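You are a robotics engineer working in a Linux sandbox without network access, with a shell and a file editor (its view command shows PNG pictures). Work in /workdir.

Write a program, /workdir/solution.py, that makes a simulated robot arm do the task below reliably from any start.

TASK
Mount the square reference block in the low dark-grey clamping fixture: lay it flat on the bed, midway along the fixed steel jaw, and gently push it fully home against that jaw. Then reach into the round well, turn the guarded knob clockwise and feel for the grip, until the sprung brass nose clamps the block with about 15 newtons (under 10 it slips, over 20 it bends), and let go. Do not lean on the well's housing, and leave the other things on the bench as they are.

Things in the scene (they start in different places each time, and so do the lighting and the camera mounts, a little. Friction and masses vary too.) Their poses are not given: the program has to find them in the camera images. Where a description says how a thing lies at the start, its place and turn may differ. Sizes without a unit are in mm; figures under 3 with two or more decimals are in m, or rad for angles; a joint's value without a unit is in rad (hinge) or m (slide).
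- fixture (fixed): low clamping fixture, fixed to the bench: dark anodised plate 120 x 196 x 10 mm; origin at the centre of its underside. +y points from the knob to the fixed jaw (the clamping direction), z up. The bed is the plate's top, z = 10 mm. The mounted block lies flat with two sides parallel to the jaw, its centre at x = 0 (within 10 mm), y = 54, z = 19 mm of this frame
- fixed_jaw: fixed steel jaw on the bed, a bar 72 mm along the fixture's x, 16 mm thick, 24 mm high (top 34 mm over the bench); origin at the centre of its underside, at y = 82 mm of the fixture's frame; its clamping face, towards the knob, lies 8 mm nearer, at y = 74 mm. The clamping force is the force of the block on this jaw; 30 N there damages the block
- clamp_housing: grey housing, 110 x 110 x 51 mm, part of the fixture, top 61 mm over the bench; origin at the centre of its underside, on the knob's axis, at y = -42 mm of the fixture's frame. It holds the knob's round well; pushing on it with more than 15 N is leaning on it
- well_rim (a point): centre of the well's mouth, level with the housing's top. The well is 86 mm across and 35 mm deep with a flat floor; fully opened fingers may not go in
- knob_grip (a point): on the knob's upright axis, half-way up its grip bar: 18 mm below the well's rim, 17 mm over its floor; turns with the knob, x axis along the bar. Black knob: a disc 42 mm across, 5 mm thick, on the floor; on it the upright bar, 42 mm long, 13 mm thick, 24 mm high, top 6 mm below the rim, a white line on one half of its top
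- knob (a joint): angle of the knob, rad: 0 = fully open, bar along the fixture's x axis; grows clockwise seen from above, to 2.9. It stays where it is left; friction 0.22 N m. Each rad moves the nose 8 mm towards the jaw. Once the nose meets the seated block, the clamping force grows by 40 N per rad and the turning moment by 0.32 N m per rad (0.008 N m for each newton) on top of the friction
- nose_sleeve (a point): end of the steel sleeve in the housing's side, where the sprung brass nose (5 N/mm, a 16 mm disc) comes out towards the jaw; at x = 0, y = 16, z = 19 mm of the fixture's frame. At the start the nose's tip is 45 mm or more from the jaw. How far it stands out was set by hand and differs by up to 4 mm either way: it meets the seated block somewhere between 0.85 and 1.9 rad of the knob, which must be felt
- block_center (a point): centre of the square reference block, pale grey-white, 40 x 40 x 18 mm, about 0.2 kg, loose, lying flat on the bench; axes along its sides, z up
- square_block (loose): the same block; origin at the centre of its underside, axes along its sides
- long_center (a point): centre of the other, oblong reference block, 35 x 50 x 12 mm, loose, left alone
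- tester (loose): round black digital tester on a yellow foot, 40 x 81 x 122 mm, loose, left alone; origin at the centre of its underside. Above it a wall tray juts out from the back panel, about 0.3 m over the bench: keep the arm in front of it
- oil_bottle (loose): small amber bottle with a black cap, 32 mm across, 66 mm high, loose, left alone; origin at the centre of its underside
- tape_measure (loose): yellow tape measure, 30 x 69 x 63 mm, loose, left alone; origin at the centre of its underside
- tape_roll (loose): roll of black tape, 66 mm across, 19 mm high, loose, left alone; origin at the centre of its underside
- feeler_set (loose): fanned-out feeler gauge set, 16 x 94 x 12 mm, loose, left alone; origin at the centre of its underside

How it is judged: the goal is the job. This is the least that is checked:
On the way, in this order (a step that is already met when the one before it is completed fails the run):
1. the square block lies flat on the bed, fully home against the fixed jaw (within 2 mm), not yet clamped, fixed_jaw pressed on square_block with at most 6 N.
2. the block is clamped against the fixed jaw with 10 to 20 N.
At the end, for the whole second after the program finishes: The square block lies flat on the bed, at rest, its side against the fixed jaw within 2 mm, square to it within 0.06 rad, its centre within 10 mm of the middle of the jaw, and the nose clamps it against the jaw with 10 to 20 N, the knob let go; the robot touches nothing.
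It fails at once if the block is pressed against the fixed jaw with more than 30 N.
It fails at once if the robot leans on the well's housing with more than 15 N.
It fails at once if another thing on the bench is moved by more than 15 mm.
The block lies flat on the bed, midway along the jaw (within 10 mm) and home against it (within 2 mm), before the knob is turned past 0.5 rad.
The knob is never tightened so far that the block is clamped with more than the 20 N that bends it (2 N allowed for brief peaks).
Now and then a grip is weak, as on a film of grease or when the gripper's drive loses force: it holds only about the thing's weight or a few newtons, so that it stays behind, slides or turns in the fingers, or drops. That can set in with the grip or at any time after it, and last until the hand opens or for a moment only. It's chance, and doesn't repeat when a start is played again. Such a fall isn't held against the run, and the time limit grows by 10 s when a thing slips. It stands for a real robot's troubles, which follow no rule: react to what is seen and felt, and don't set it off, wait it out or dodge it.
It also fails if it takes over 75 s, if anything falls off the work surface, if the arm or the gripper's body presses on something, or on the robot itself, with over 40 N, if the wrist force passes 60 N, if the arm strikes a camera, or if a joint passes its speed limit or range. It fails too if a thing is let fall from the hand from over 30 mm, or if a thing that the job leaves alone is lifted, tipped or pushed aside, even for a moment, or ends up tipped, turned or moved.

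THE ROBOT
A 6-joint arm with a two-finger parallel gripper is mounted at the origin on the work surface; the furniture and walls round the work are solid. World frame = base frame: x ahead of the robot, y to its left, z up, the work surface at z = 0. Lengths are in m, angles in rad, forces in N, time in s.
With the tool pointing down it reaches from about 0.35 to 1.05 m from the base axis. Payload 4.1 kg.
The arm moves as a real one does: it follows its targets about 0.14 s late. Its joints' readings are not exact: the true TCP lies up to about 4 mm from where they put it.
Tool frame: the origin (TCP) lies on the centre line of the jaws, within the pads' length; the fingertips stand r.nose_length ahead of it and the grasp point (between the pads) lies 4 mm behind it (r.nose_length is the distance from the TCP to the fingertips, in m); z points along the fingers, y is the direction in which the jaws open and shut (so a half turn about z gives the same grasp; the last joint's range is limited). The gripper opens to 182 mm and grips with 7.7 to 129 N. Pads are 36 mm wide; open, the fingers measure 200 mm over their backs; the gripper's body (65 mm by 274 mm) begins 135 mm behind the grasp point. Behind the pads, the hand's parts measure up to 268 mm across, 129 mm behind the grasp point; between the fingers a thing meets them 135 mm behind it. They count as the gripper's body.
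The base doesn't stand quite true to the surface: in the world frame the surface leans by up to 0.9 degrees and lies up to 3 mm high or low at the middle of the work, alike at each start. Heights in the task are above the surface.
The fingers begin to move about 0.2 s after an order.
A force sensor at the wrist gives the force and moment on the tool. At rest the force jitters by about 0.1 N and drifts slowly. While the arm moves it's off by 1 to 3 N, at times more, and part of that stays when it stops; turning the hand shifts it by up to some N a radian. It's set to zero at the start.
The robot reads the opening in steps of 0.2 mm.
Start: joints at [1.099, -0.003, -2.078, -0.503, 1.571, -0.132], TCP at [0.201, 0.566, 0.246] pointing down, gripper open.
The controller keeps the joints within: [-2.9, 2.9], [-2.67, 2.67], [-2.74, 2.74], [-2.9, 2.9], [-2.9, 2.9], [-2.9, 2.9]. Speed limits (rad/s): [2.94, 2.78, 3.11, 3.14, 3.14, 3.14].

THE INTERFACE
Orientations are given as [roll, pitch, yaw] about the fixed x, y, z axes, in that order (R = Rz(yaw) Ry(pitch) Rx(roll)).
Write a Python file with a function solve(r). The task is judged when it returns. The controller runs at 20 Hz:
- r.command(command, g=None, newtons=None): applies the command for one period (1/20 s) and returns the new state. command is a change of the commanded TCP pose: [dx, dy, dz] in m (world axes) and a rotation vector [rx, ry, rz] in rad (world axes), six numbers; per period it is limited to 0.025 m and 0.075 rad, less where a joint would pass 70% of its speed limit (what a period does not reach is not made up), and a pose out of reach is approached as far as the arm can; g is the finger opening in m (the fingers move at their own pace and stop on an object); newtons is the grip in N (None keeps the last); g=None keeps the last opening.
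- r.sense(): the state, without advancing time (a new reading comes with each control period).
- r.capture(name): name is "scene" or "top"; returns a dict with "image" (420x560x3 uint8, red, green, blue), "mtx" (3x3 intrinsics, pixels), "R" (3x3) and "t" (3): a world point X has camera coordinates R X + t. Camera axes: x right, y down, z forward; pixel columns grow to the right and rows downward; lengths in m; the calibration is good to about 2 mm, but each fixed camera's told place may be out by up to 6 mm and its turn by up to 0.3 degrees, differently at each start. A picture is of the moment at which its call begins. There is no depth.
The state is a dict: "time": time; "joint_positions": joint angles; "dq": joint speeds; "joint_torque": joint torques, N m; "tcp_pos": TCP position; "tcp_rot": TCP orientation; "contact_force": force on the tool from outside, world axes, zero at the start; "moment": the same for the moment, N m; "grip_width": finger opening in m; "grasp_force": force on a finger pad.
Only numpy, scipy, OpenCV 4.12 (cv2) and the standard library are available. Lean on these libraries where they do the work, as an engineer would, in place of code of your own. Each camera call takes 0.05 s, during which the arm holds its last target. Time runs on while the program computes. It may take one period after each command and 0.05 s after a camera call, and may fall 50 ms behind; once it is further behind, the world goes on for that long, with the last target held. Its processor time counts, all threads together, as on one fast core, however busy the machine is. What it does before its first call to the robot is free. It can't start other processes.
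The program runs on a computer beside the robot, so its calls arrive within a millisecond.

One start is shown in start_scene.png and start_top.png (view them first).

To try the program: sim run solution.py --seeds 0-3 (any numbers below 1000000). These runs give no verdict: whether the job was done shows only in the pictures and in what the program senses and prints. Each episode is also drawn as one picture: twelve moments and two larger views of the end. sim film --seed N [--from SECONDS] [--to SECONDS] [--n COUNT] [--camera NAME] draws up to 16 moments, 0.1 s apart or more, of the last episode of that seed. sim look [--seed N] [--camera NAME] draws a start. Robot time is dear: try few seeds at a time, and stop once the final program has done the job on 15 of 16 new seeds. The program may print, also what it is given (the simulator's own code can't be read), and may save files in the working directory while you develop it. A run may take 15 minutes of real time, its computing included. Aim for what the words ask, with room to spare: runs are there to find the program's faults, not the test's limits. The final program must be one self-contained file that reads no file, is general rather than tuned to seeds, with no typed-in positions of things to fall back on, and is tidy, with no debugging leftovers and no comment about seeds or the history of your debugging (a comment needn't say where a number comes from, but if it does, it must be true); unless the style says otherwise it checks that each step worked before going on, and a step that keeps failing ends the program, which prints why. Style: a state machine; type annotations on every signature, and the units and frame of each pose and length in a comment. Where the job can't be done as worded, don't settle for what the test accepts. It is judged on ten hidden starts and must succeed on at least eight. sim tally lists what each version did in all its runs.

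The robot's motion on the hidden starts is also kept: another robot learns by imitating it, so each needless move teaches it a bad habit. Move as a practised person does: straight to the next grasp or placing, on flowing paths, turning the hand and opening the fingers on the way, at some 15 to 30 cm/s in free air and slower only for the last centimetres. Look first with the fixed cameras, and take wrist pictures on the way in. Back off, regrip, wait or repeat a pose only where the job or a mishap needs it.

View /workdir/start_scene.png

View /workdir/start_top.png

```bash
cd /workdir; ls -la; sim --help; sim run --help; sim look --help; sim film --help; nproc; python3 -c "import sys; print(sys.version)"; python3 -c "import matplotlib, cv2, scipy"
```

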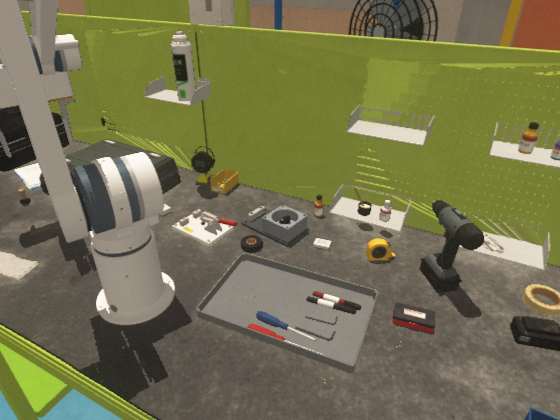

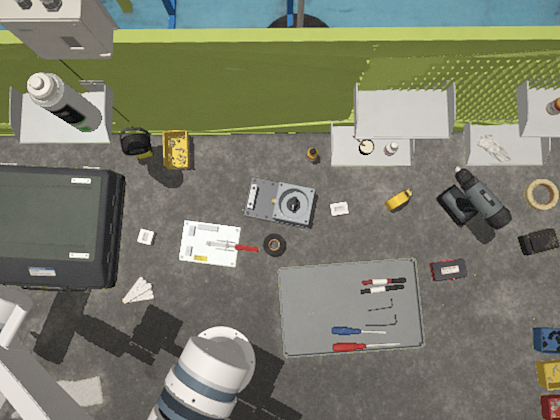

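```text
total 776
drwxr-xr-x  3 agent agent   4096 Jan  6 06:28 .
drwxr-xr-x 23 root  root    4096 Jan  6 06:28 ..
drwxr-xr-x  2 agent agent   4096 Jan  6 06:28 pics
-rw-r--r--  1 agent agent 382084 Jan  1  1970 start_scene.png
-rw-r--r--  1 agent agent 394789 Jan  1  1970 start_top.png
usage: sim [-h] {run,look,film,tally} ...

positional arguments:
  {run,look,film,tally}

options:
  -h, --help            show this help message and exit
usage: sim run [-h] [--seeds SEEDS] [--film] program

positional arguments:
  program

options:
  -h, --help     show this help message and exit
  --seeds SEEDS
  --film
usage: sim look [-h] [--seed SEED] [--camera CAMERA]

options:
  -h, --help       show this help message and exit
  --seed SEED
  --camera CAMERA
usage: sim film [-h] [--seed SEED] [--from START] [--to STOP] [--n N]
                [--camera CAMERA]

options:
  -h, --help       show this help message and exit
  --seed SEED
  --from START
  --to STOP
  --n N
  --camera CAMERA
4
3.13.15 (main, Aug  5 2026, 12:25:43) [GCC 15.3.0]
Traceback (most recent call last):
  File "<string>", line 1, in <module>
    import matplotlib, cv2, scipy
ModuleNotFoundError: No module named 'matplotlib'
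```

```bash
cd /workdir; mkdir -p data; cat > grab.py <<'E'
import numpy as np, pickle, time, os
def solve(r):
    s=r.sense(); 
    d={n:r.capture(n) for n in ("top","scene")}
    d['s']=s
    d['top2']=r.capture('top')
    k=len(os.listdir('data'))
    pickle.dump(d,open(f'data/{k}.pkl','wb'))
    print(k,s, r.nose_length, [a for a in dir(r) if not a.startswith('_')])
    for n in ("top","scene"):
        print(d[n]['mtx'],d[n]['R'],-d[n]['R'].T@d[n]['t'])
E
sim run grab.py --seeds 0-1; ls data pics; sim look --seed 2; sim look --seed 2 --camera top
```

```text
seed 0: ran (1.45 s)
  peaks (forces smoothed over 0.04 s; joint_speed as a share of its limit): {'wrist_N': 0.03, 'joint_speed': 0.0}
  printed:
    1 {'time': 0.0, 'joint_positions': array([ 1.09847507, -0.00297097, -2.07830104, -0.50315238,  1.57080182,
           -0.13157432]), 'dq': array([ 0.00026804, -0.00046919, -0.00124553, -0.00085897, -0.0006633 ,
           -0.00021397]), 'joint_torque': array([-1.67836840e-01, -3.98936389e+01,  3.72329166e+01, -6.47031318e+00,
           -1.10949069e-02,  4.57088971e-03]), 'tcp_pos': array([0.20032924, 0.56510648, 0.24580148]), 'tcp_rot': array([-3.14140598e+00,  1.36869682e-03,  1.23004952e+00]), 'contact_force': array([0., 0., 0.]), 'moment': array([-7.77130044e-05, -1.09344680e-03,  6.61437341e-04]), 'grasp_force': 0.0, 'grip_width': 0.182259} 0.008 ['Unreachable', 'capture', 'command', 'nose_length', 'sense']
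    [[464.11915747   0.         280.96406837]
     [  0.         464.11915747 205.91771193]
     [  0.           0.           1.        ]] [[ 0.00264496 -0.9999935  -0.00245008]
     [-0.99256215 -0.00232709 -0.12171675]
     [ 0.12171026  0.00275379 -0.99256185]] [ 0.30655391 -0.15351787  1.37147002]
    [[397.2623627    0.         271.81992195]
     [  0.         397.2623627  211.74723709]
     [  0.           0.           1.        ]] [[ 0.46922595 -0.88240072 -0.03458303]
     [-0.4818383  -0.22301109 -0.84740658]
     [ 0.74003977  0.41428859 -0.52981705]] [-0.52122208 -0.72002184  0.75246311]
seed 1: ran (1.45 s)
  peaks (forces smoothed over 0.04 s; joint_speed as a share of its limit): {'wrist_N': 0.03, 'joint_speed': 0.0}
  printed:
    0 {'time': 0.0, 'joint_positions': array([ 1.09850972, -0.00293922, -2.07834937, -0.50318688,  1.57081161,
           -0.13148266]), 'dq': array([-5.01911991e-04,  7.35740236e-05, -1.08131520e-03, -4.41911468e-04,
            1.47924778e-03,  7.57540933e-04]), 'joint_torque': array([-1.65363754e-01, -3.99085936e+01,  3.72385611e+01, -6.46861954e+00,
            1.50738973e-03,  1.06292744e-02]), 'tcp_pos': array([0.20029955, 0.56510026, 0.24576149]), 'tcp_rot': array([-3.14139043e+00,  1.41262912e-03,  1.22999252e+00]), 'contact_force': array([0., 0., 0.]), 'moment': array([0.01267367, 0.00844863, 0.00477558]), 'grasp_force': 0.0, 'grip_width': 0.182259} 0.008 ['Unreachable', 'capture', 'command', 'nose_length', 'sense']
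    [[464.11915747   0.         280.96406837]
     [  0.         464.11915747 205.91771193]
     [  0.           0.           1.        ]] [[-1.92090720e-02 -9.99815428e-01  3.48240440e-04]
     [-9.95075239e-01  1.90841216e-02 -9.72680059e-02]
     [ 9.72434071e-02 -2.21495357e-03 -9.95258164e-01]] [ 0.30630717 -0.16418869  1.36694059]
    [[397.2623627    0.         271.81992195]
     [  0.         397.2623627  211.74723709]
     [  0.           0.           1.        ]] [[ 0.48233993 -0.87592218 -0.01041781]
     [-0.46440966 -0.2456143  -0.8508803 ]
     [ 0.74274616  0.41525167 -0.52525631]] [-0.50503738 -0.70164872  0.75513047]
2 run
data:
0.pkl
1.pkl

pics:
picture: /workdir/pics/look_1.png
picture: /workdir/pics/look_2.png
```

```bash
cd /workdir; cat > grab.py <<'E'
import numpy as np, pickle, time, os
def solve(r):
    s=r.sense(); 
    d={n:r.capture(n) for n in ("top","scene")}
    d['s']=s
    d['top2']=r.capture('top')
    k='%08d'%(abs(d['top']['t'][0])*1e8)
    pickle.dump(d,open(f'data/{k}.pkl','wb'))
    print(k)
E
rm data/*; sim run grab.py --seeds 0-15 | tee grab.log | grep -v peaks | head -80; ls pics
```

View /workdir/pics/look_1.png

View /workdir/pics/look_2.png

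```text
seed 0: ran (1.45 s)
  printed:
    15096748
seed 1: ran (1.45 s)
  printed:
    15875052
seed 2: ran (1.45 s)
  printed:
    14824578
seed 3: ran (1.45 s)
  printed:
    15678360
seed 4: ran (1.45 s)
  printed:
    15638779
seed 5: ran (1.45 s)
  printed:
    15631098
seed 6: ran (1.45 s)
  printed:
    18254857
seed 7: ran (1.45 s)
  printed:
    17947494
seed 8: ran (1.45 s)
  printed:
    16015026
seed 9: ran (1.45 s)
  printed:
    15041193
seed 10: ran (1.45 s)
  printed:
    16992700
seed 11: ran (1.45 s)
  printed:
    16469783
seed 12: ran (1.45 s)
  printed:
    17920294
seed 13: ran (1.45 s)
  printed:
    14540417
seed 14: ran (1.45 s)
  printed:
    14624227
seed 15: ran (1.45 s)
  printed:
    15130003
16 run
look_1.png
look_2.png
```

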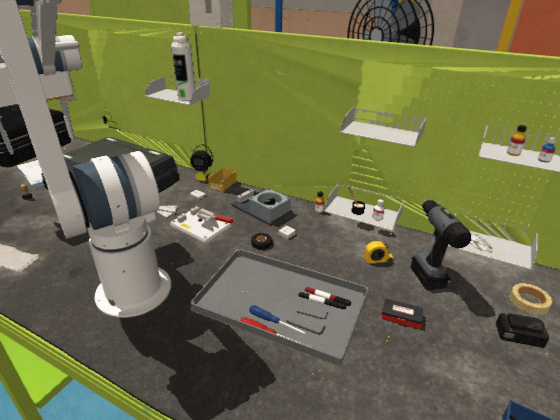

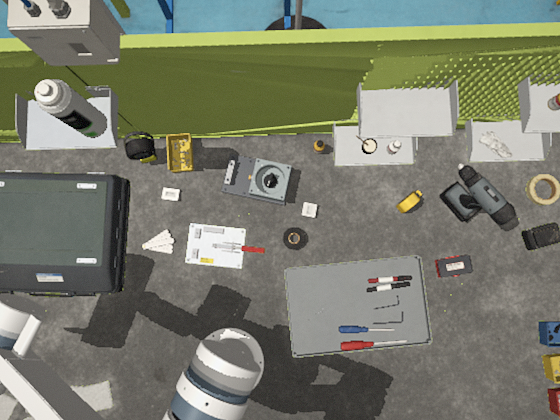

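```bash
cd /workdir; python3 - <<'E'
import re,os
t=open('grab.log').read()
for s,k in re.findall(r'seed (\d+):.*?printed:\s+(\d+)',t,re.S): os.rename(f'data/{k}.pkl',f'data/s{s}.pkl')
import pickle,cv2,numpy as np
D=[pickle.load(open(f'data/s{i}.pkl','rb')) for i in range(16)]
def m(ims,n): return np.vstack([np.hstack(ims[i:i+n]) for i in range(0,len(ims),n)])
cv2.imwrite('pics/m_top.png',m([cv2.resize(d['top']['image'][125:305,110:430,::-1],None,fx=1.5,fy=1.5,interpolation=cv2.INTER_CUBIC) for d in D],4))
cv2.imwrite('pics/m_sc.png',m([cv2.resize(d['scene']['image'][155:275,150:390,::-1],None,fx=2,fy=2,interpolation=cv2.INTER_CUBIC) for d in D],4))
cv2.imwrite('pics/z.png',np.vstack([cv2.resize(D[0]['top']['image'][155:265,120:370,::-1],None,fx=6,fy=6,interpolation=cv2.INTER_CUBIC),cv2.resize(D[0]['scene']['image'][175:265,120:370,::-1],None,fx=6,fy=6,interpolation=cv2.INTER_CUBIC)]))
print(np.std(D[0]['top']['image'].astype(float)-D[0]['top2']['image']))
E
```

View /workdir/pics/m_top.png

View /workdir/pics/m_sc.png

View /workdir/pics/z.png

```text
2.5103817657048992
```

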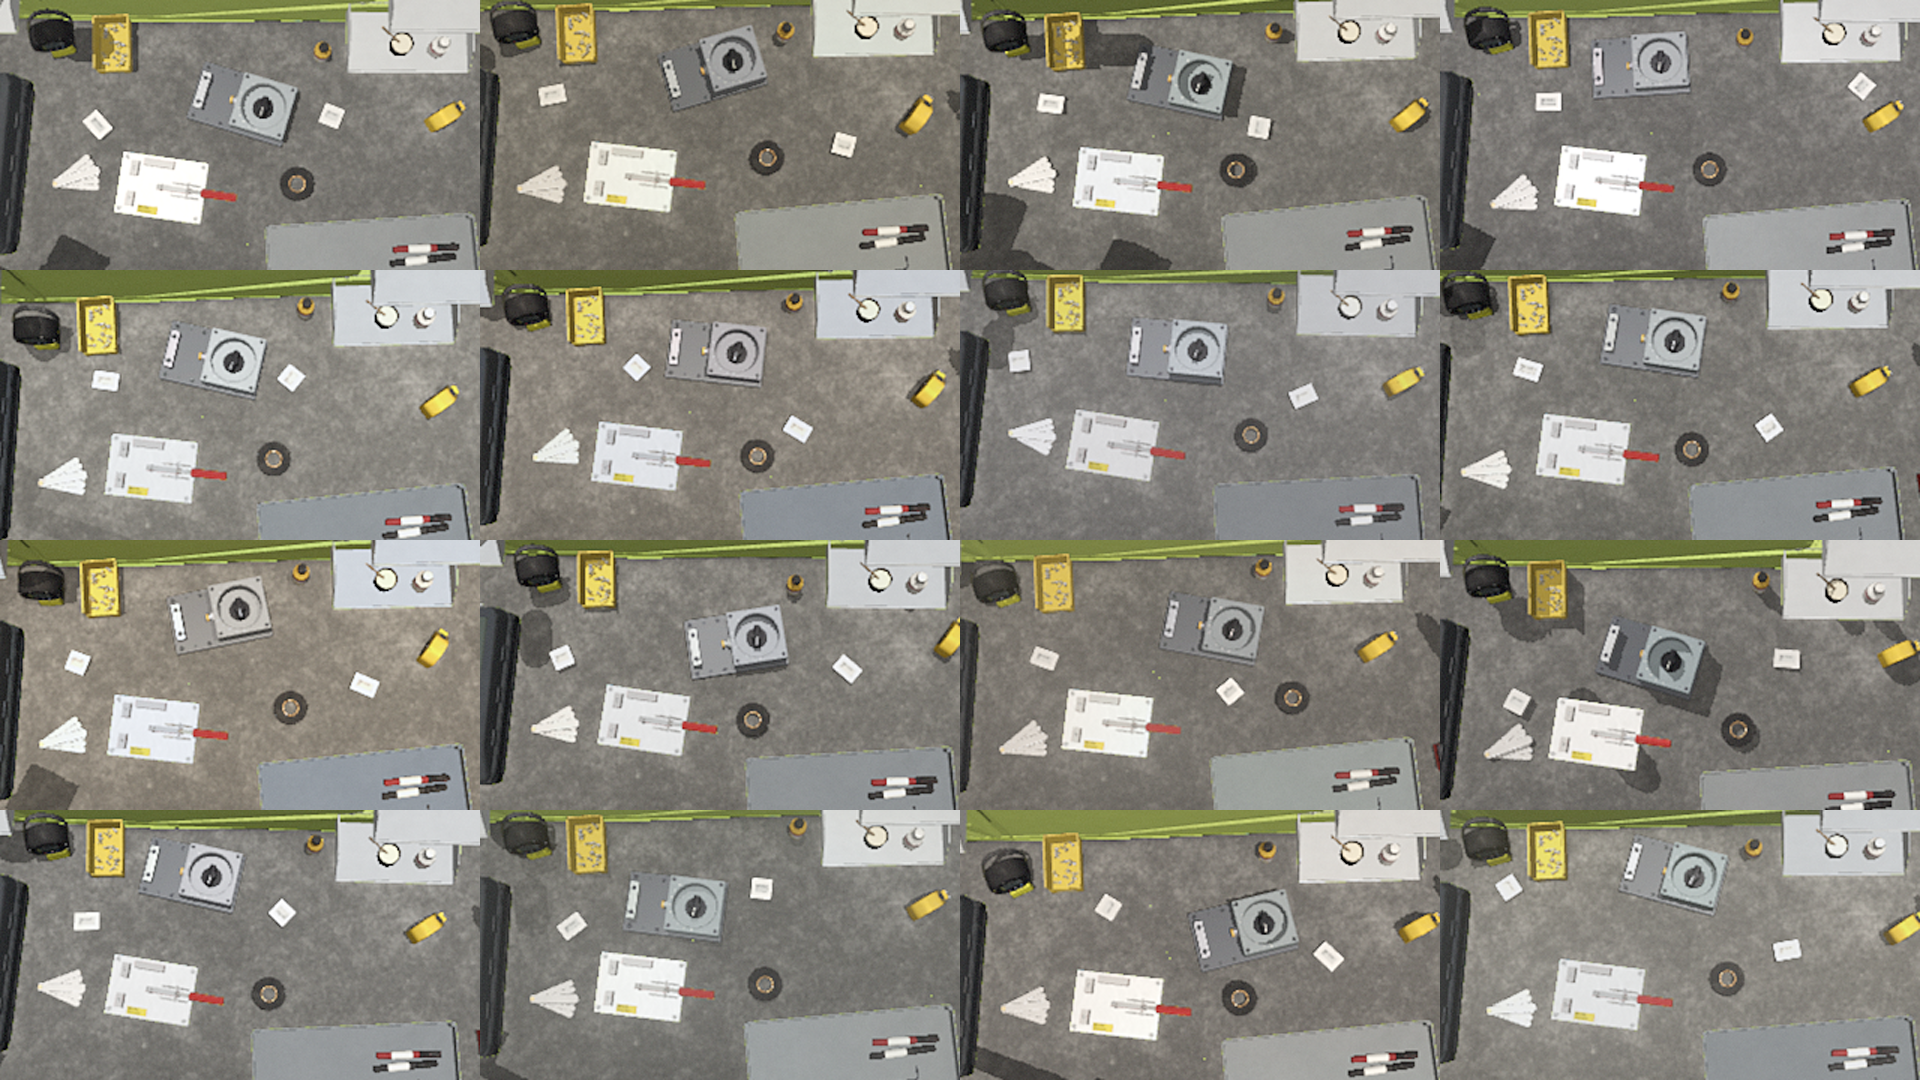

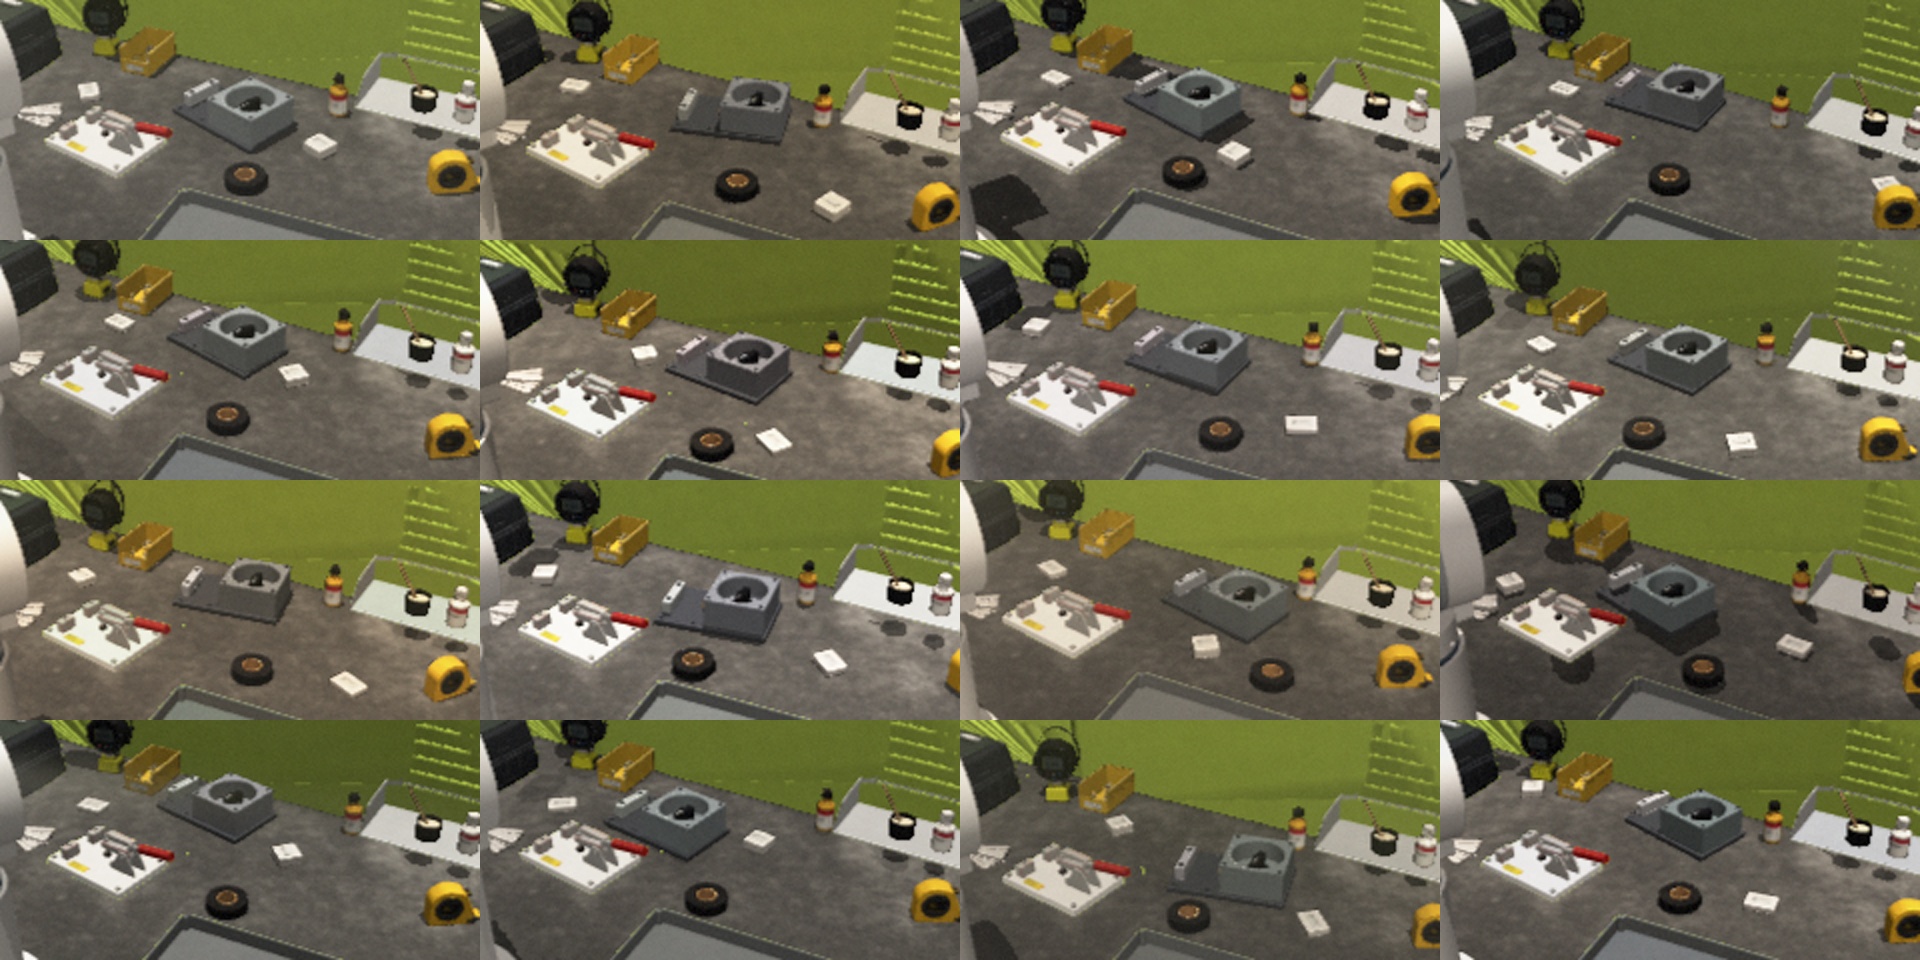

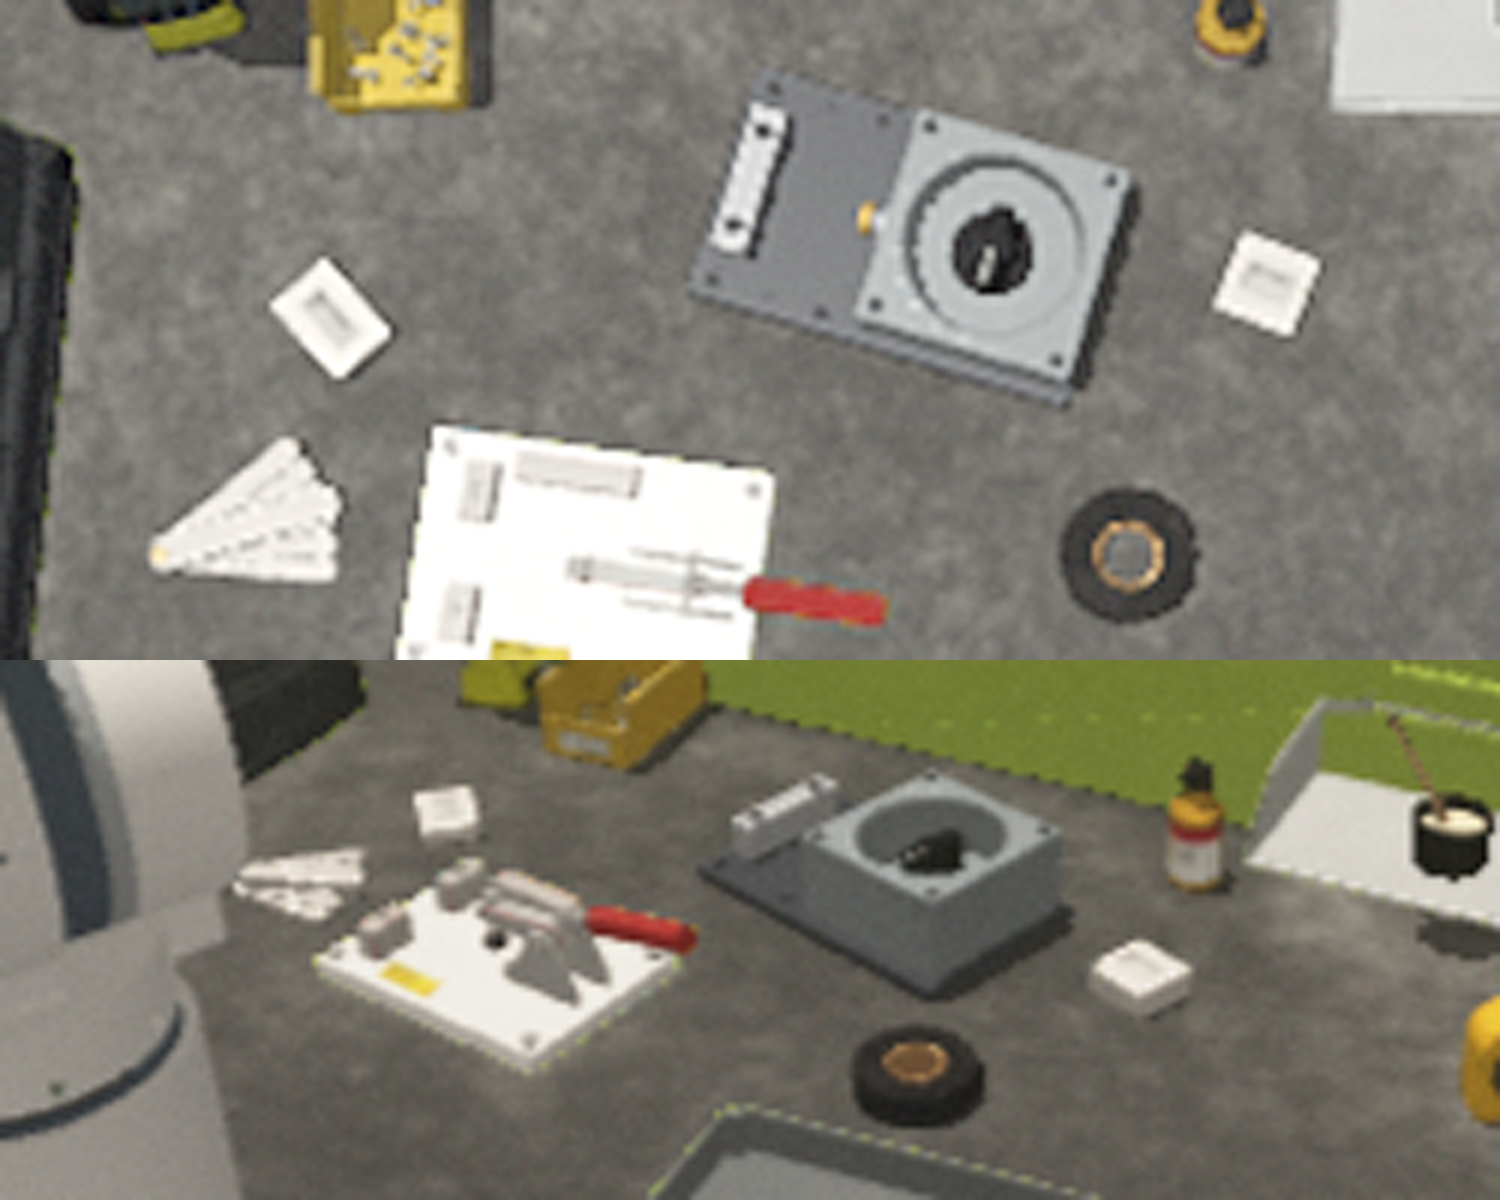

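```bash
cd /workdir; cat > dev.py <<'E'
import pickle,cv2,numpy as np,glob
def load(i): return pickle.load(open(f'data/s{i}.pkl','rb'))
def m(ims,n):
    ims=list(ims)
    while len(ims)%n: ims.append(ims[0]*0)
    return np.vstack([np.hstack(ims[i:i+n]) for i in range(0,len(ims),n)])
def proj(c,X):
    p=(np.asarray(X)@c['R'].T+c['t'])@c['mtx'].T
    return p[...,:2]/p[...,2:]
def ortho(c,z,x0=0.8,y0=0.6,h=650,w=1400,s=0.001):
    A=np.array([[0,-s,x0],[-s,0,y0],[0,0,z]])
    H=c['mtx']@(c['R']@A+np.outer(c['t'],[0,0,1]))
    return cv2.warpPerspective(c['image'],H,(w,h),flags=cv2.INTER_CUBIC|cv2.WARP_INVERSE_MAP)
def ray(c,p):
    return -c['R'].T@c['t'], c['R'].T@np.linalg.inv(c['mtx'])@np.array([*p,1.])
def tri(d,a,b):
    o1,d1=ray(d['top'],a);o2,d2=ray(d['scene'],b)
    k=np.linalg.lstsq(np.c_[d1,-d2],o2-o1,rcond=None)[0]
    return np.round((o1+k[0]*d1+o2+k[1]*d2)/2,3), round(np.linalg.norm(o1+k[0]*d1-o2-k[1]*d2),3)
E
python3 - <<'E'
from dev import *
D=[load(i) for i in range(16)]
O=[ortho(d['top'],0.01) for d in D]
im=O[15][:,:,::-1].copy()
for x in np.arange(.2,.8,.1): cv2.putText(im,'%.1f'%x,(0,int((0.8-x)*1000)),0,.5,(0,0,255)); cv2.line(im,(0,int((0.8-x)*1000)),(1400,int((0.8-x)*1000)),(0,0,255))
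for y in np.arange(-.7,.6,.1): cv2.putText(im,'%.1f'%y,(int((0.6-y)*1000),640),0,.5,(0,0,255)); cv2.line(im,(int((0.6-y)*1000),0),(int((0.6-y)*1000),650),(0,0,255))
cv2.imwrite('pics/o.png',im)
cv2.imwrite('pics/z.png',np.vstack([cv2.resize(D[15][n]['image'][0:300,:,::-1],None,fx=3,fy=3,interpolation=cv2.INTER_CUBIC) for n in('top','scene')]))
for name in ('top','scene'):
  O=[cv2.cvtColor(ortho(d[name],0.01),cv2.COLOR_RGB2GRAY) for d in D]
  T=O[0][350:510,440:690]
  S=[]
  for o in O:
    R=cv2.matchTemplate(o[320:540,410:720],T,cv2.TM_CCOEFF_NORMED); S.append(cv2.minMaxLoc(R)[3])
  S=np.array(S); print(name,np.round(S-S.mean(0)).T,S.std(0))
E
```

View /workdir/pics/o.png

View /workdir/pics/z.png

```text
top [[ 1. -5. -0.  7. -0.  3.  4.  2.  3. -1. -1.  3. -3. -1. -4. -2.]
 [-4.  4. -5.  1.  5.  1. -0. -1.  1. -7. -0.  8. -1. -4.  3.  1.]] [3.07967125 3.7562448 ]
scene [[ 1.  1. -5.  3. -0.  3. -4.  3.  2. -6. -5.  7.  6. -0. -8.  5.]
 [-3. -2.  2.  3.  6.  2. -4.  4. -7. -3. -9. 11.  2. -1. -2. -2.]] [4.3905972  4.81168824]
```

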